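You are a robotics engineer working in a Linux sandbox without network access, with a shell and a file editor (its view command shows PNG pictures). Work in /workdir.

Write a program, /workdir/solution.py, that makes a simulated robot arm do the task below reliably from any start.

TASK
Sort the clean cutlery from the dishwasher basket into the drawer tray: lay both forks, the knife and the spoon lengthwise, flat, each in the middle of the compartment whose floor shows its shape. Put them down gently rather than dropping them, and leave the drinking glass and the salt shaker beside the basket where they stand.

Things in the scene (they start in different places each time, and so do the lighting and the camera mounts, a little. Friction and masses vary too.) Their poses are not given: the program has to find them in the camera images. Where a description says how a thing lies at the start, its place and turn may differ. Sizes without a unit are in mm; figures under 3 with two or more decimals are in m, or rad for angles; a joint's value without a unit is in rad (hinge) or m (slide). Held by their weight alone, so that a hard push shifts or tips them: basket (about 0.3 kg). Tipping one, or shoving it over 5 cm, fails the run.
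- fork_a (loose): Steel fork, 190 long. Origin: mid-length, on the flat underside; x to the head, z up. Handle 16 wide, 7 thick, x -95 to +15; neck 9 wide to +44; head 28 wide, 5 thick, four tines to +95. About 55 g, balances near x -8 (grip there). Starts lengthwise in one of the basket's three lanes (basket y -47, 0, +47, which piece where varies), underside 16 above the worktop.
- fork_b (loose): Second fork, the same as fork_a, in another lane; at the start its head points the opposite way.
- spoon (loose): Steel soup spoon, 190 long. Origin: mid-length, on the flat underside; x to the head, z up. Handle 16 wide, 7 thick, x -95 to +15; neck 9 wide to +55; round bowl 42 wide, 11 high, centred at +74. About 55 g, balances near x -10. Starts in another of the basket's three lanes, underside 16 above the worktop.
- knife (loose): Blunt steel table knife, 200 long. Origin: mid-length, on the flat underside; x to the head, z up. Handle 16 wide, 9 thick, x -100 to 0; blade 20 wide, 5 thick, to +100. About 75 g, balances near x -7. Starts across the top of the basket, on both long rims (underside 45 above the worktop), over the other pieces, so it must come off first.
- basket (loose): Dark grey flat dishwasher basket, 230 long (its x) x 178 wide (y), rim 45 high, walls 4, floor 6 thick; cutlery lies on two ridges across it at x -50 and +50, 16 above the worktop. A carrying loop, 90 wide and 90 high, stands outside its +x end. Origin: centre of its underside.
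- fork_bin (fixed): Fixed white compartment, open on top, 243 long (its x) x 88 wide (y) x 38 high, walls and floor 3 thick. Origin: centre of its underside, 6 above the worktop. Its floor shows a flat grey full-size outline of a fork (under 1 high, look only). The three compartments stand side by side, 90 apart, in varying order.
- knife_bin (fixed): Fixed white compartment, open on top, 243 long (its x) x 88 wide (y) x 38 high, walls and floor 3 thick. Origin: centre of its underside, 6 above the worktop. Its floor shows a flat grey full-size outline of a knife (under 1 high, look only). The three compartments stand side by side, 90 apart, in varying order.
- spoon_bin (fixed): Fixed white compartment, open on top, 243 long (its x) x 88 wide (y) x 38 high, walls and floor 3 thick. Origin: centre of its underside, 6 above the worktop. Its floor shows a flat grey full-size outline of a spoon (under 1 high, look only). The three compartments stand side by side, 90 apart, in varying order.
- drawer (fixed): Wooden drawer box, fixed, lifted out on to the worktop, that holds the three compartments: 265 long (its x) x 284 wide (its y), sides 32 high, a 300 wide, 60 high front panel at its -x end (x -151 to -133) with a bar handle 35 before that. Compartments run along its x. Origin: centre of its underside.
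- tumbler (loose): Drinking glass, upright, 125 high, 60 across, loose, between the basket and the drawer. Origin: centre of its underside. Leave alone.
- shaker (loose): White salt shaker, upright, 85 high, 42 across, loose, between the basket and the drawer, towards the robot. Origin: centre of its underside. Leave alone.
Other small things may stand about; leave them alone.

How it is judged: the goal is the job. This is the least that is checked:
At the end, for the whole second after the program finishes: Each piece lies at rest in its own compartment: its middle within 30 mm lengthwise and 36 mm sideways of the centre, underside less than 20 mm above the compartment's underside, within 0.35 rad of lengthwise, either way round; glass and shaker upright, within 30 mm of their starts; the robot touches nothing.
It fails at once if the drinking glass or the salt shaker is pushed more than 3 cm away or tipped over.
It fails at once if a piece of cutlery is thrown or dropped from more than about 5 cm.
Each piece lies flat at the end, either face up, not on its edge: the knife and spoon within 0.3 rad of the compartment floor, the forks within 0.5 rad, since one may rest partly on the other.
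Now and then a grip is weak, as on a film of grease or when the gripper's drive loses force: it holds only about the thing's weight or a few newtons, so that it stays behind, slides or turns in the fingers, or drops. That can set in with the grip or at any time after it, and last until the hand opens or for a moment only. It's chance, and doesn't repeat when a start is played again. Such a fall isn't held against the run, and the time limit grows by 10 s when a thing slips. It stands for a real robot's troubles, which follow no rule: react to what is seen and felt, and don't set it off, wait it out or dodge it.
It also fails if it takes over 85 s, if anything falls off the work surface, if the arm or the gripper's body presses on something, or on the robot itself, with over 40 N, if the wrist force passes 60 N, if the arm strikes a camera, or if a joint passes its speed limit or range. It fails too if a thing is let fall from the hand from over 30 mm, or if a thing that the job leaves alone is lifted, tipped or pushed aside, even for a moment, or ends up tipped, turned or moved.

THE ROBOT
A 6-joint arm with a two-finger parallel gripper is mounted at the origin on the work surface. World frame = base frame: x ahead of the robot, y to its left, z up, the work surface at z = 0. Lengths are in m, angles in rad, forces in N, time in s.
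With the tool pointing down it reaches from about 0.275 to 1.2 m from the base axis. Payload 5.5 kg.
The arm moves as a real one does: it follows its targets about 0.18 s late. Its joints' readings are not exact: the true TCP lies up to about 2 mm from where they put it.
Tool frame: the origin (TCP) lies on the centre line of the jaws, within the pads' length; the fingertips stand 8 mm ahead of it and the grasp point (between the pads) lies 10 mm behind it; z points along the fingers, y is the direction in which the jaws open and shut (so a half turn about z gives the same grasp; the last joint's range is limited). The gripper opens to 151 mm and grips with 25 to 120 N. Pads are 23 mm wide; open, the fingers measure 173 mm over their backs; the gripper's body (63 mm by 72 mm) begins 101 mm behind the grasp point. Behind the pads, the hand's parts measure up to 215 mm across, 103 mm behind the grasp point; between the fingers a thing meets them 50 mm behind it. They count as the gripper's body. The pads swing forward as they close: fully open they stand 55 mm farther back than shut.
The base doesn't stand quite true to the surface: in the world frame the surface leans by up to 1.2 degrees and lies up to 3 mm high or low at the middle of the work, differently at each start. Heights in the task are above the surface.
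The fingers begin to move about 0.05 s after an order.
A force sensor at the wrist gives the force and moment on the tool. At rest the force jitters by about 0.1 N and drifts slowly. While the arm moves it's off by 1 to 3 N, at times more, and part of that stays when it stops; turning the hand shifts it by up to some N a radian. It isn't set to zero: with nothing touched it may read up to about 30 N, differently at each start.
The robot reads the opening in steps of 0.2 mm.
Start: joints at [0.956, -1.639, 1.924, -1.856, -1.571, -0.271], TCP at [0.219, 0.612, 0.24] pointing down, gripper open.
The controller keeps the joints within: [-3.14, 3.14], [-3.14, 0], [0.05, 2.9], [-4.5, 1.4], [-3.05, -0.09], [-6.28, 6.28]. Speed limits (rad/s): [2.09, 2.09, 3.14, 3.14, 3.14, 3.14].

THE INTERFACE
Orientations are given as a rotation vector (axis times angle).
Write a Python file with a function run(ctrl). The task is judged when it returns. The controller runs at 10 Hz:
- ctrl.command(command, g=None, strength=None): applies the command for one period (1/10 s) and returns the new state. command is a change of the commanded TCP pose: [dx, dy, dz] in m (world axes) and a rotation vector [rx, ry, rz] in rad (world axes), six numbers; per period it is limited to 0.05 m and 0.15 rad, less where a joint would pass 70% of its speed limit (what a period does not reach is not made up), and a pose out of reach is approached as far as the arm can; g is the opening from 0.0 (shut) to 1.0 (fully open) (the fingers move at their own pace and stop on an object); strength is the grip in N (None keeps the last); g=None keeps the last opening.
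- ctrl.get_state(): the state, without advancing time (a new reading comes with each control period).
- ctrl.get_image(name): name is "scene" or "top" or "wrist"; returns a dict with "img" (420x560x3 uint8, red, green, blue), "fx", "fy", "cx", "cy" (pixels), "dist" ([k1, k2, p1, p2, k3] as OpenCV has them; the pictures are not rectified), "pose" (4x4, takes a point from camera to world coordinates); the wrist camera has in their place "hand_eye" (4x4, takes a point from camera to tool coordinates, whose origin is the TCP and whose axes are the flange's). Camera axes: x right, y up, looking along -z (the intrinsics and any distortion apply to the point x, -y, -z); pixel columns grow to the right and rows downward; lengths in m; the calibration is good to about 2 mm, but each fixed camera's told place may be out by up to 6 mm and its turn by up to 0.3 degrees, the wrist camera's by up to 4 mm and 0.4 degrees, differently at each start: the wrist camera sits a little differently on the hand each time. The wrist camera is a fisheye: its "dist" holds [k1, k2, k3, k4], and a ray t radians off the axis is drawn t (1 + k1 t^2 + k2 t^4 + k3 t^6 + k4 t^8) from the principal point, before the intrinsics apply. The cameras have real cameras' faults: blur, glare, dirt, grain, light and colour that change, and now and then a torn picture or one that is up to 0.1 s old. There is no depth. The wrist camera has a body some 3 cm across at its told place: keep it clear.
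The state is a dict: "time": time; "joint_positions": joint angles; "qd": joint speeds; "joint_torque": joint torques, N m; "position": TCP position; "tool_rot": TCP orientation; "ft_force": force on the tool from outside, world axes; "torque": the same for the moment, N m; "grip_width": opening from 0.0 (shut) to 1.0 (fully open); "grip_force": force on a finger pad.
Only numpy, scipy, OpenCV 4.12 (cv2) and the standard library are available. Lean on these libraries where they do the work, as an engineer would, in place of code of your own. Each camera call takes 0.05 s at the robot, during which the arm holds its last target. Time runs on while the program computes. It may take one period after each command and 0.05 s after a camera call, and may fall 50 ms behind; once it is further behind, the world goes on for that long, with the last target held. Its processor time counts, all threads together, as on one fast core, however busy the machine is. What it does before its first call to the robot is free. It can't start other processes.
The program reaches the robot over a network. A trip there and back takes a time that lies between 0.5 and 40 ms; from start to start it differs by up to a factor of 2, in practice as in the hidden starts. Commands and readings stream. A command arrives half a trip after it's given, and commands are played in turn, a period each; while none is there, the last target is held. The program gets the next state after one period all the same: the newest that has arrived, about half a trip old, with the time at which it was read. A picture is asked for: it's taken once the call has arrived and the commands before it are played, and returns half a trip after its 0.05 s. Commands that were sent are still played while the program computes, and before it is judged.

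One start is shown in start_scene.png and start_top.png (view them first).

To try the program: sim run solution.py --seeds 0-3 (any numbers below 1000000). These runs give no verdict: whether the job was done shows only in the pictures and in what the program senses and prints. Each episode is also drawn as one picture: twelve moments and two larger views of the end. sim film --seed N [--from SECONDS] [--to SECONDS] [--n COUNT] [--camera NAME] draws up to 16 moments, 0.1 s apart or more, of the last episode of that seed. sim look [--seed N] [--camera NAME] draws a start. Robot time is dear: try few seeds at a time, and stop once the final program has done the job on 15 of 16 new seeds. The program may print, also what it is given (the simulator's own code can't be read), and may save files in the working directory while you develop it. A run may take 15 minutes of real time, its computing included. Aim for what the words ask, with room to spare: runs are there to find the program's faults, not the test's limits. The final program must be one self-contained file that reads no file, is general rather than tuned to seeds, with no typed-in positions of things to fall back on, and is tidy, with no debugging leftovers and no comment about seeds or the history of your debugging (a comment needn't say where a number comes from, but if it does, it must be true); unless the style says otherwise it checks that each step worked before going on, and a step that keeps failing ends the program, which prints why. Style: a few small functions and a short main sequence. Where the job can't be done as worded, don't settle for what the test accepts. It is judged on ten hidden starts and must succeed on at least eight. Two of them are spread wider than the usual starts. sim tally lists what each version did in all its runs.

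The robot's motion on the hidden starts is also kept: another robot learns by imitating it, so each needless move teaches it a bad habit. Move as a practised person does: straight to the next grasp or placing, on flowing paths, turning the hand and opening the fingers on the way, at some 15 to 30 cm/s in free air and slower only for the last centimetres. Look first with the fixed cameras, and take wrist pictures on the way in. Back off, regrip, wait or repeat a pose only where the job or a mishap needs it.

View /workdir/start_scene.png

View /workdir/start_top.png

```bash
cd /workdir; ls -la; sim --help; sim run --help; sim look --help; sim film --help; nproc; python3 -c "import matplotlib; print(1)"
```

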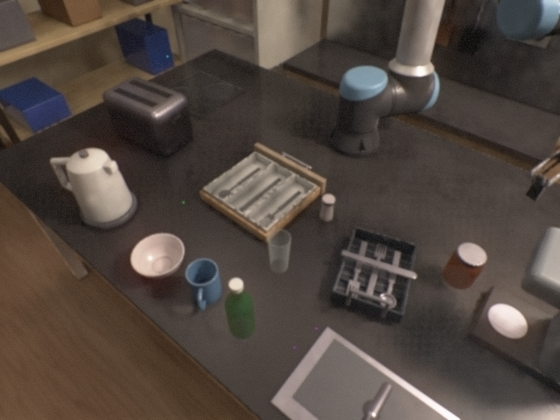

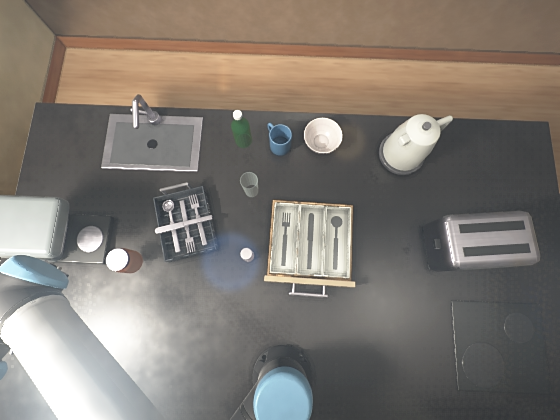

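```text
total 576
drwxr-xr-x  3 agent agent   4096 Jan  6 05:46 .
drwxr-xr-x 23 root  root    4096 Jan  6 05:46 ..
drwxr-xr-x  2 agent agent   4096 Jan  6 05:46 pics
-rw-r--r--  1 agent agent 322999 Jan  1  1970 start_scene.png
-rw-r--r--  1 agent agent 251735 Jan  1  1970 start_top.png
usage: sim [-h] {run,look,film,tally} ...

positional arguments:
  {run,look,film,tally}

options:
  -h, --help            show this help message and exit
usage: sim run [-h] [--seeds SEEDS] [--film] program

positional arguments:
  program

options:
  -h, --help     show this help message and exit
  --seeds SEEDS
  --film
usage: sim look [-h] [--seed SEED] [--camera CAMERA]

options:
  -h, --help       show this help message and exit
  --seed SEED
  --camera CAMERA
usage: sim film [-h] [--seed SEED] [--from START] [--to STOP] [--n N]
                [--camera CAMERA]

options:
  -h, --help       show this help message and exit
  --seed SEED
  --from START
  --to STOP
  --n N
  --camera CAMERA
4
Traceback (most recent call last):
  File "<string>", line 1, in <module>
    import matplotlib; print(1)
    ^^^^^^^^^^^^^^^^^
ModuleNotFoundError: No module named 'matplotlib'
```

```bash
cd /workdir; mkdir -p d; cat > grab.py <<'E'
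import pickle, os, time, numpy as np
def run(ctrl):
    s=ctrl.get_state(); print(s)
    d={'s':s}
    for n in ['top','scene','wrist']:
        d[n]=[ctrl.get_image(n) for _ in range(3)]
        print(n,{k:(np.round(v,4) if k!='img' else 0) for k,v in d[n][0].items()})
    k=len(os.listdir('d'))
    pickle.dump(d,open('d/g%d.pkl'%k,'wb')); print('saved',k)
E
time sim run grab.py --seeds 0-0; ls d pics; for s in 1 2 3; do sim look --seed $s --camera top; done
```

```text
seed 0: ran (1.98 s)
  peaks (forces smoothed over 0.04 s; joint_speed as a share of its limit): {'wrist_N': 0.03, 'joint_speed': 0.0}
  printed:
    {'time': 0.0, 'joint_positions': array([ 0.95597587, -1.63871313,  1.92424593, -1.85629089, -1.57080018,
           -0.27106248]), 'qd': array([ 1.35669840e-03, -7.77350508e-04, -2.02681182e-03, -1.09079243e-03,
           -1.07243658e-03, -8.33572238e-05]), 'joint_torque': array([ 1.62629828e-02, -4.09869483e+01, -4.70603775e+01, -4.50123864e+00,
           -2.54759427e-02,  1.35156861e-03]), 'position': array([0.21910184, 0.61194605, 0.23998733]), 'tool_rot': array([ 2.56863727e+00,  1.80875743e+00, -5.45297776e-05]), 'ft_force': array([  7.5661816 ,  14.68581334, -24.60789767]), 'torque': array([ 0.36119532, -0.44998845, -0.15677233]), 'grip_force': 0.0, 'grip_width': 0.9998938992042441}
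    top {'img': 0, 'fx': np.float64(332.5875), 'fy': np.float64(332.5875), 'cx': np.float64(279.5875), 'cy': np.float64(211.95), 'dist': array([0., 0., 0., 0., 0.]), 'pose': array([[-0.0073,  0.9813, -0.1923,  0.2972],
           [-0.9999, -0.009 , -0.0078,  0.0156],
           [-0.0094,  0.1923,  0.9813,  1.1815],
           [ 0.    ,  0.    ,  0.    ,  1.    ]])}
    scene {'img': 0, 'fx': np.float64(376.075), 'fy': np.float64(375.9), 'cx': np.float64(280.375), 'cy': np.float64(209.85), 'dist': array([-0.028 ,  0.0185,  0.    ,  0.    ,  0.    ]), 'pose': array([[-0.6309, -0.5751,  0.5207,  1.079 ],
           [ 0.7756, -0.4822,  0.4072,  0.4925],
           [ 0.0169,  0.6609,  0.7503,  0.885 ],
           [ 0.    ,  0.    ,  0.    ,  1.    ]])}
    wrist {'img': 0, 'fx': np.float64(366.8875), 'fy': np.float64(366.625), 'cx': np.float64(279.5), 'cy': np.float64(209.5), 'dist': array([-0.012,  0.   ,  0.   ,  0.   ]), 'hand_eye': array([[-9.000e-04,  9.403e-01,  3.404e-01,  9.100e-02],
           [ 1.000e+00,  1.300e-03, -9.000e-04,  1.450e-02],
           [-1.300e-03,  3.404e-01, -9.403e-01, -2.154e-01],
           [ 0.000e+00,  0.000e+00,  0.000e+00,  1.000e+00]])}
    saved 0
1 run
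d:
g0.pkl

pics:
picture: /workdir/pics/look_1.png
picture: /workdir/pics/look_2.png
picture: /workdir/pics/look_3.png

real	0m9.058s
user	0m0.036s
sys	0m0.008s
```

```bash
cd /workdir; for s in 4 5 6 7 8 9; do sim look --seed $s --camera top; done; python3 -c "
import cv2,numpy as np,pickle
ims=[cv2.imread('pics/look_%d.png'%i) for i in range(1,10)]
print(ims[0].shape)
cv2.imwrite('m.png',np.vstack([np.hstack(ims[i:i+3]) for i in (0,3,6)]))
d=pickle.load(open('d/g0.pkl','rb'))
cv2.imwrite('w.png',np.vstack([np.hstack([d[n][0]['img'] for n in ['wrist','scene']]),cv2.resize(d['top'][0]['img'][130:310,130:410],None,fx=4,fy=4,interpolation=cv2.INTER_CUBIC)])[...,::-1])
"
```

View /workdir/m.png

View /workdir/w.png

```text
picture: /workdir/pics/look_4.png
picture: /workdir/pics/look_5.png
picture: /workdir/pics/look_6.png
picture: /workdir/pics/look_7.png
picture: /workdir/pics/look_8.png
picture: /workdir/pics/look_9.png
(420, 560, 3)
```

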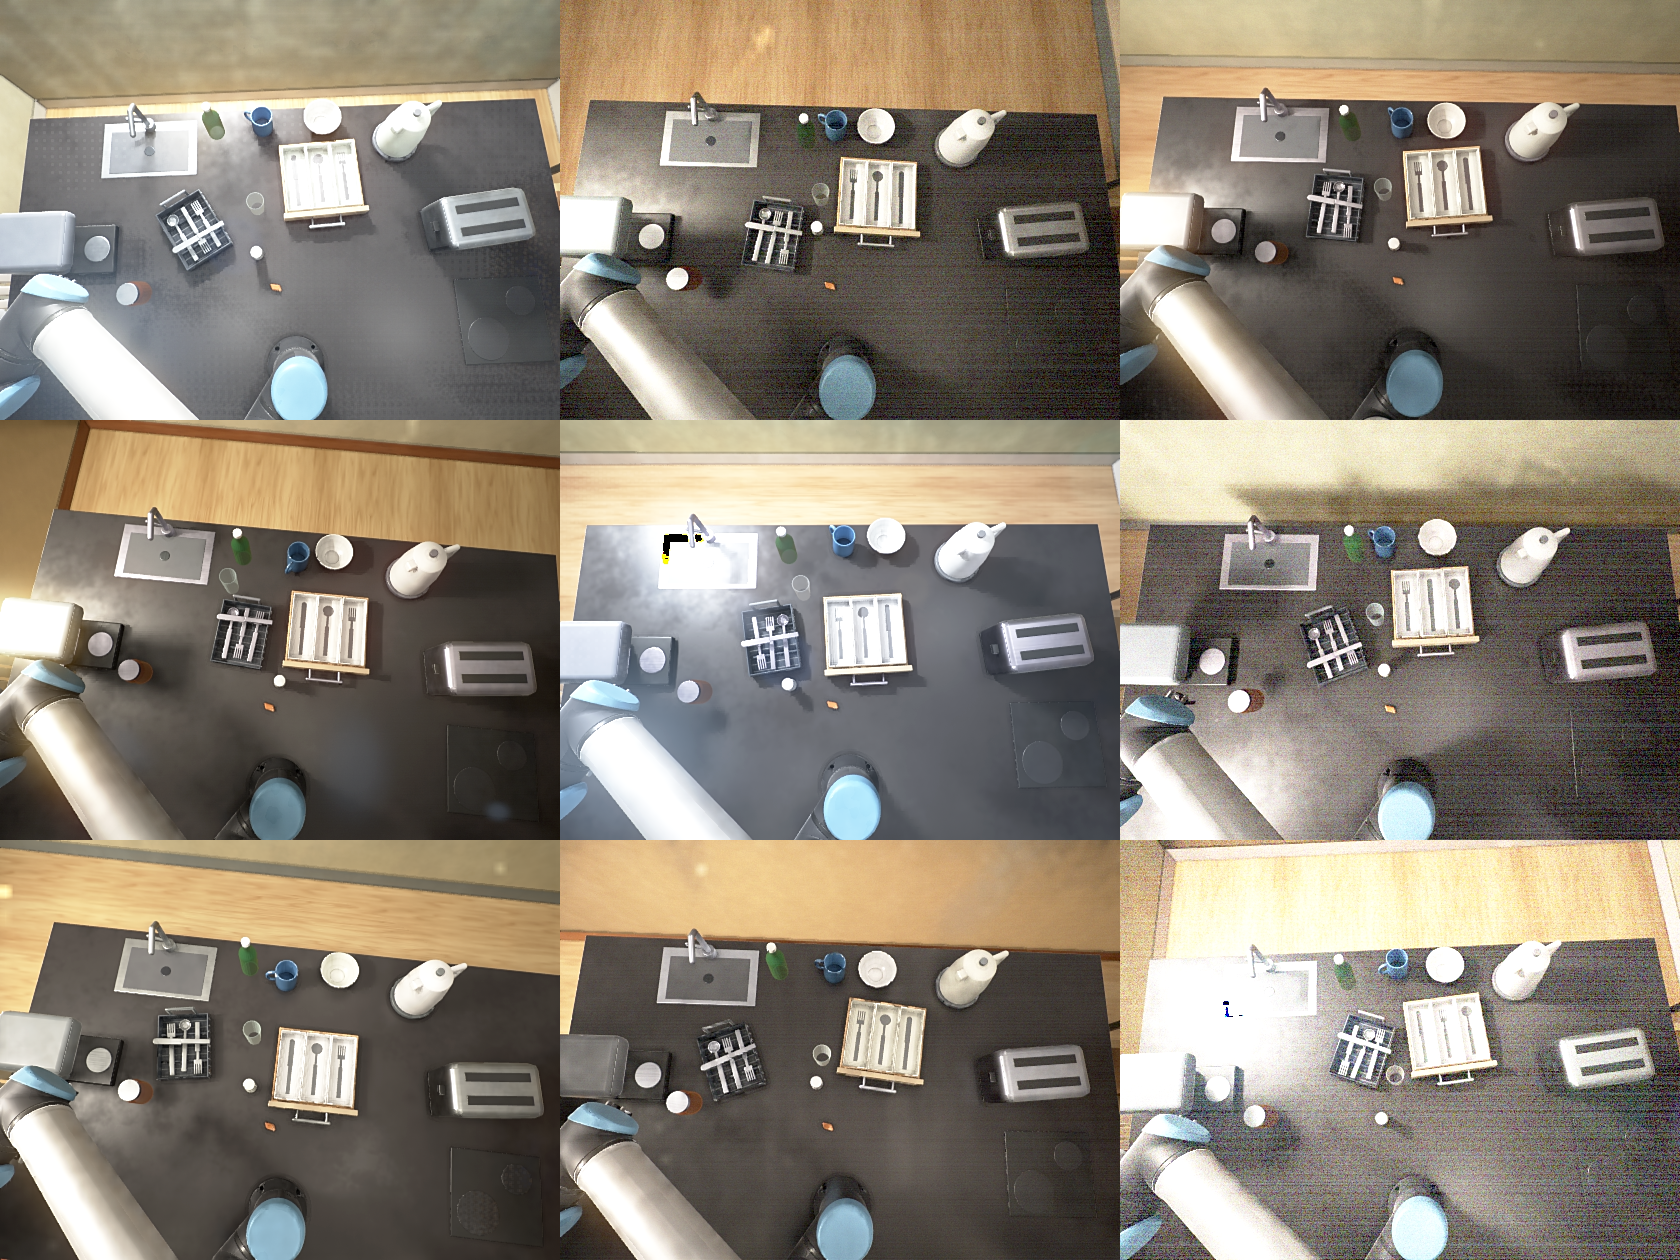

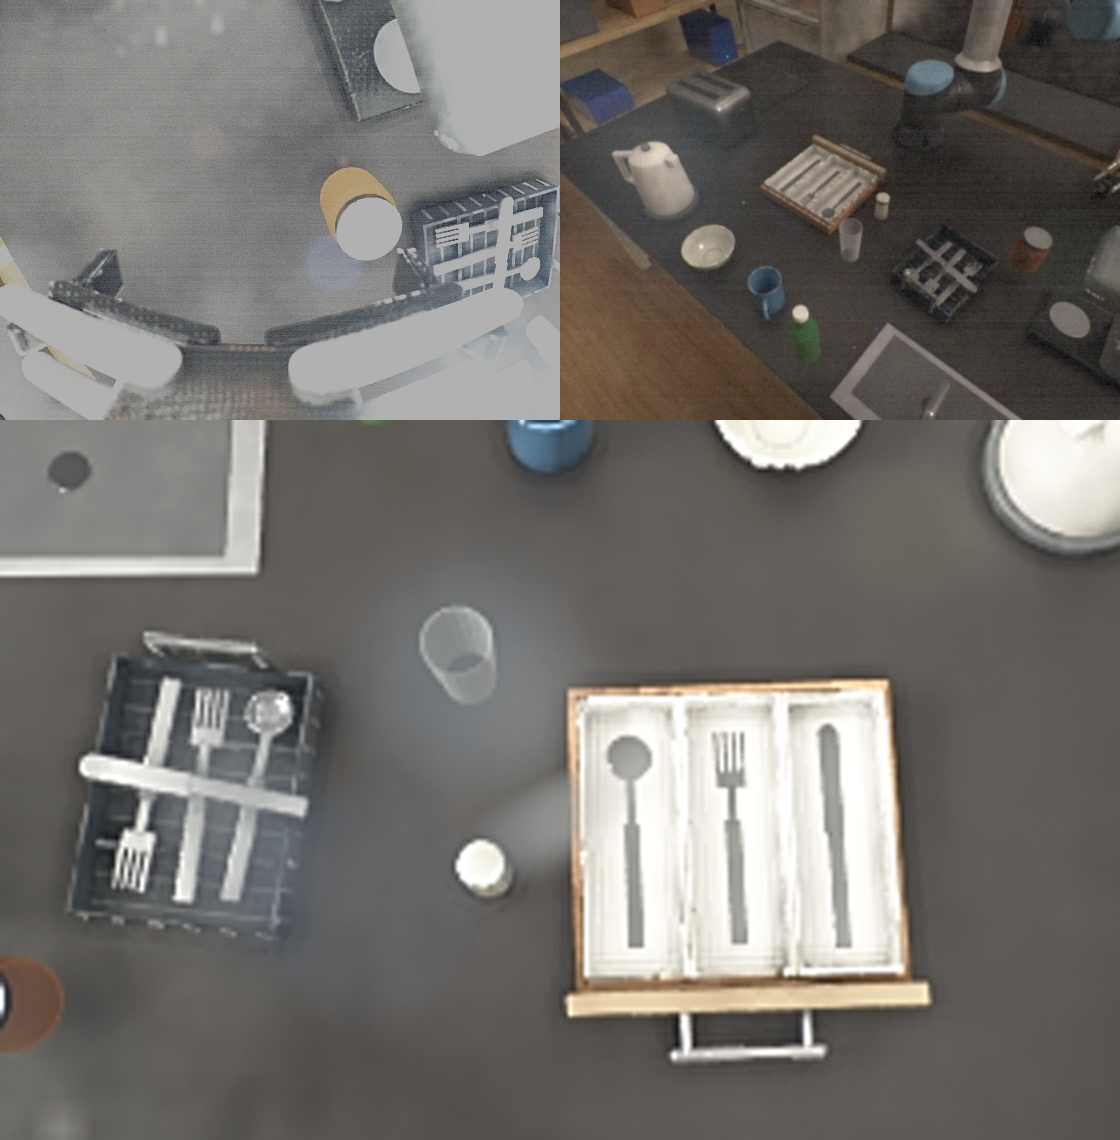

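```bash
cd /workdir; cat > ex.py <<'E'
import pickle, os, time, numpy as np
from scipy.spatial.transform import Rotation as R
def run(ctrl):
    s=ctrl.get_state(); P=[s['position'].copy(),R.from_rotvec(s['tool_rot'])]
    log=[]
    def step(p,r,g=None):
        s=ctrl.command(np.r_[p-P[0],(r*P[1].inv()).as_rotvec()],g); P[0]=p;P[1]=r; return s
    def go(p,yaw,T,g=None,hold=5):
        p=np.array(p);p0,r0=P; r1=R.from_euler('xz',[np.pi,yaw]); w=(r1*r0.inv()).as_rotvec(); n=int(T*10)
        for i in range(1,n+1+hold):
            u=min(i/n,1);u=u*u*(3-2*u); s=step(p0+(p-p0)*u,R.from_rotvec(w*u)*r0,g)
            if pr: print(round(s['time'],2),np.round(P[0],4),np.round(s['position'],4),np.round(s['ft_force'],1),round(s['grip_width']*151,1))
    def snap(tag,n='wrist'):
        log.append((tag,n,ctrl.get_image(n),ctrl.get_state()))
    pr=False
    snap('start','top');snap('start','scene')
    go([.53,.3,.17],1.57,2); snap('b_open')
    pr=True
    go([.53,.3,.17],1.57,.1,.3,10); snap('b_45'); pr=False
    go([.53,.3,.17],0,1.5,.25); snap('b_38');snap('b','top');snap('b','scene')
    pr=True
    go([.58,-.07,.17],0,1.8,.105); snap('d');snap('d','top');snap('d','scene'); pr=False
    go([.35,-.3,.04],0.56,2,0.);snap('t','scene');snap('t')
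    for g in [0.0,.105,.25,.4,.6]:
        go([.35,-.3,P[0][2]+(0.004 if g else -0.015)],0.56,.3,g,6)
        f0=ctrl.get_state()['ft_force'][2]
        for i in range(60):
            s=step(P[0]-[0,0,.001],P[1])
            if s['ft_force'][2]-f0>3:break
        print('g',g,s['grip_width']*151,'z',s['position'][2],P[0][2],s['ft_force'][2]-f0)
        for i in range(3):
            s=step(P[0],P[1]); print('   ',s['position'][2],s['ft_force'][2]-f0)
        snap('g%g'%g); snap('g%g'%g,'scene')
    pickle.dump(log,open('d/e.pkl','wb'))
E
sim run ex.py --seeds 7-7
```

```text
seed 7: stopped at 14.79 s: the force at the wrist passed 60 N (14.79 s)
  peaks (forces smoothed over 0.04 s; joint_speed as a share of its limit): {'wrist_N': 63.67, 'joint_speed': 0.47}
  printed:
    2.83 [0.53 0.3  0.17] [0.53 0.3  0.17] [  3.8 -13.1   1.6] 149.0
    2.92 [0.53 0.3  0.17] [0.53 0.3  0.17] [  3.7 -13.2   1.4] 137.8
    3.02 [0.53 0.3  0.17] [0.53 0.3  0.17] [  3.9 -13.1   1.5] 123.2
    3.12 [0.53 0.3  0.17] [0.53 0.3  0.17] [  3.7 -13.    1.5] 105.0
    3.23 [0.53 0.3  0.17] [0.5299 0.3    0.17  ] [  3.8 -13.2   1.3] 84.9
    3.33 [0.53 0.3  0.17] [0.53 0.3  0.17] [  3.8 -13.2   1.4] 68.5
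    3.42 [0.53 0.3  0.17] [0.53 0.3  0.17] [  3.7 -13.1   1.8] 52.6
    3.52 [0.53 0.3  0.17] [0.53 0.3  0.17] [  3.8 -13.    1.5] 45.2
    3.62 [0.53 0.3  0.17] [0.53 0.3  0.17] [  3.8 -13.1   1.6] 45.2
    3.73 [0.53 0.3  0.17] [0.53 0.3  0.17] [  3.6 -13.2   1.5] 45.2
    3.83 [0.53 0.3  0.17] [0.53 0.3  0.17] [  3.8 -13.    1.4] 45.2
    6.24 [0.5304 0.2967 0.17  ] [0.53   0.2999 0.17  ] [  3.8 -14.5   1.6] 35.3
    6.34 [0.5317 0.2873 0.17  ] [0.5302 0.2985 0.17  ] [  3.6 -13.9   1.7] 19.4
    6.44 [0.5337 0.2726 0.17  ] [0.5309 0.2936 0.17  ] [  3.9 -13.5   1.7] 15.9
    6.54 [0.5363 0.2533 0.17  ] [0.5323 0.2838 0.17  ] [  3.8 -13.6   1. ] 15.9
    6.64 [0.5394 0.2302 0.17  ] [0.5344 0.2692 0.17  ] [  4.9 -14.1   2.4] 15.9
    6.74 [0.543  0.2041 0.17  ] [0.5371 0.2501 0.17  ] [  2.6 -15.2   1.7] 15.9
    6.84 [0.5468 0.1757 0.17  ] [0.5404 0.2274 0.1701] [  3.9 -14.9   1.2] 15.9
    6.94 [0.5509 0.1457 0.17  ] [0.544  0.2016 0.1701] [  3.3 -15.3   2. ] 15.9
    7.04 [0.555 0.115 0.17 ] [0.5479 0.1736 0.1701] [  3.  -14.    2.3] 15.9
    7.14 [0.5591 0.0843 0.17  ] [0.552  0.1442 0.1701] [  3.4 -15.1   1.8] 15.9
    7.24 [0.5632 0.0543 0.17  ] [0.5562 0.114  0.1701] [  3.8 -14.8   2.3] 15.9
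    7.34 [0.567  0.0259 0.17  ] [0.5602 0.0838 0.17  ] [  4.4 -14.9   1.7] 15.9
    7.44 [ 5.706e-01 -2.000e-04  1.700e-01] [0.5642 0.0544 0.17  ] [  3.5 -15.4   0.8] 15.9
    7.54 [ 0.5737 -0.0233  0.17  ] [0.5679 0.0265 0.17  ] [  3.2 -15.3   2. ] 15.9
    7.64 [ 0.5763 -0.0426  0.17  ] [0.5712 0.0009 0.17  ] [  4.9 -15.2   0.8] 15.9
    7.74 [ 0.5783 -0.0573  0.17  ] [ 0.5741 -0.0216  0.1701] [  4.6 -15.5   0.6] 15.9
    7.84 [ 0.5796 -0.0667  0.17  ] [ 0.5764 -0.0404  0.17  ] [  4.6 -16.2   0.7] 15.9
    7.94 [ 0.58 -0.07  0.17] [ 0.5782 -0.0546  0.17  ] [  4.2 -15.8   1.5] 15.9
    8.04 [ 0.58 -0.07  0.17] [ 0.5793 -0.0634  0.17  ] [  4.2 -16.    1.6] 15.9
    8.14 [ 0.58 -0.07  0.17] [ 0.5797 -0.0676  0.17  ] [  3.8 -15.3   1.5] 15.9
    8.24 [ 0.58 -0.07  0.17] [ 0.5799 -0.0692  0.17  ] [  3.8 -15.6   1.2] 15.9
    8.34 [ 0.58 -0.07  0.17] [ 0.58   -0.0698  0.17  ] [  4.  -15.2   1.4] 15.9
    8.44 [ 0.58 -0.07  0.17] [ 0.58   -0.0699  0.17  ] [  4.1 -15.    1.6] 15.9
    g 0.0 0.0 z 0.0024331787477948653 -6.938893903907228e-18 45.6882603287931
seed 7 drawn, picture: /workdir/pics/film_2_7.png
1 run
```

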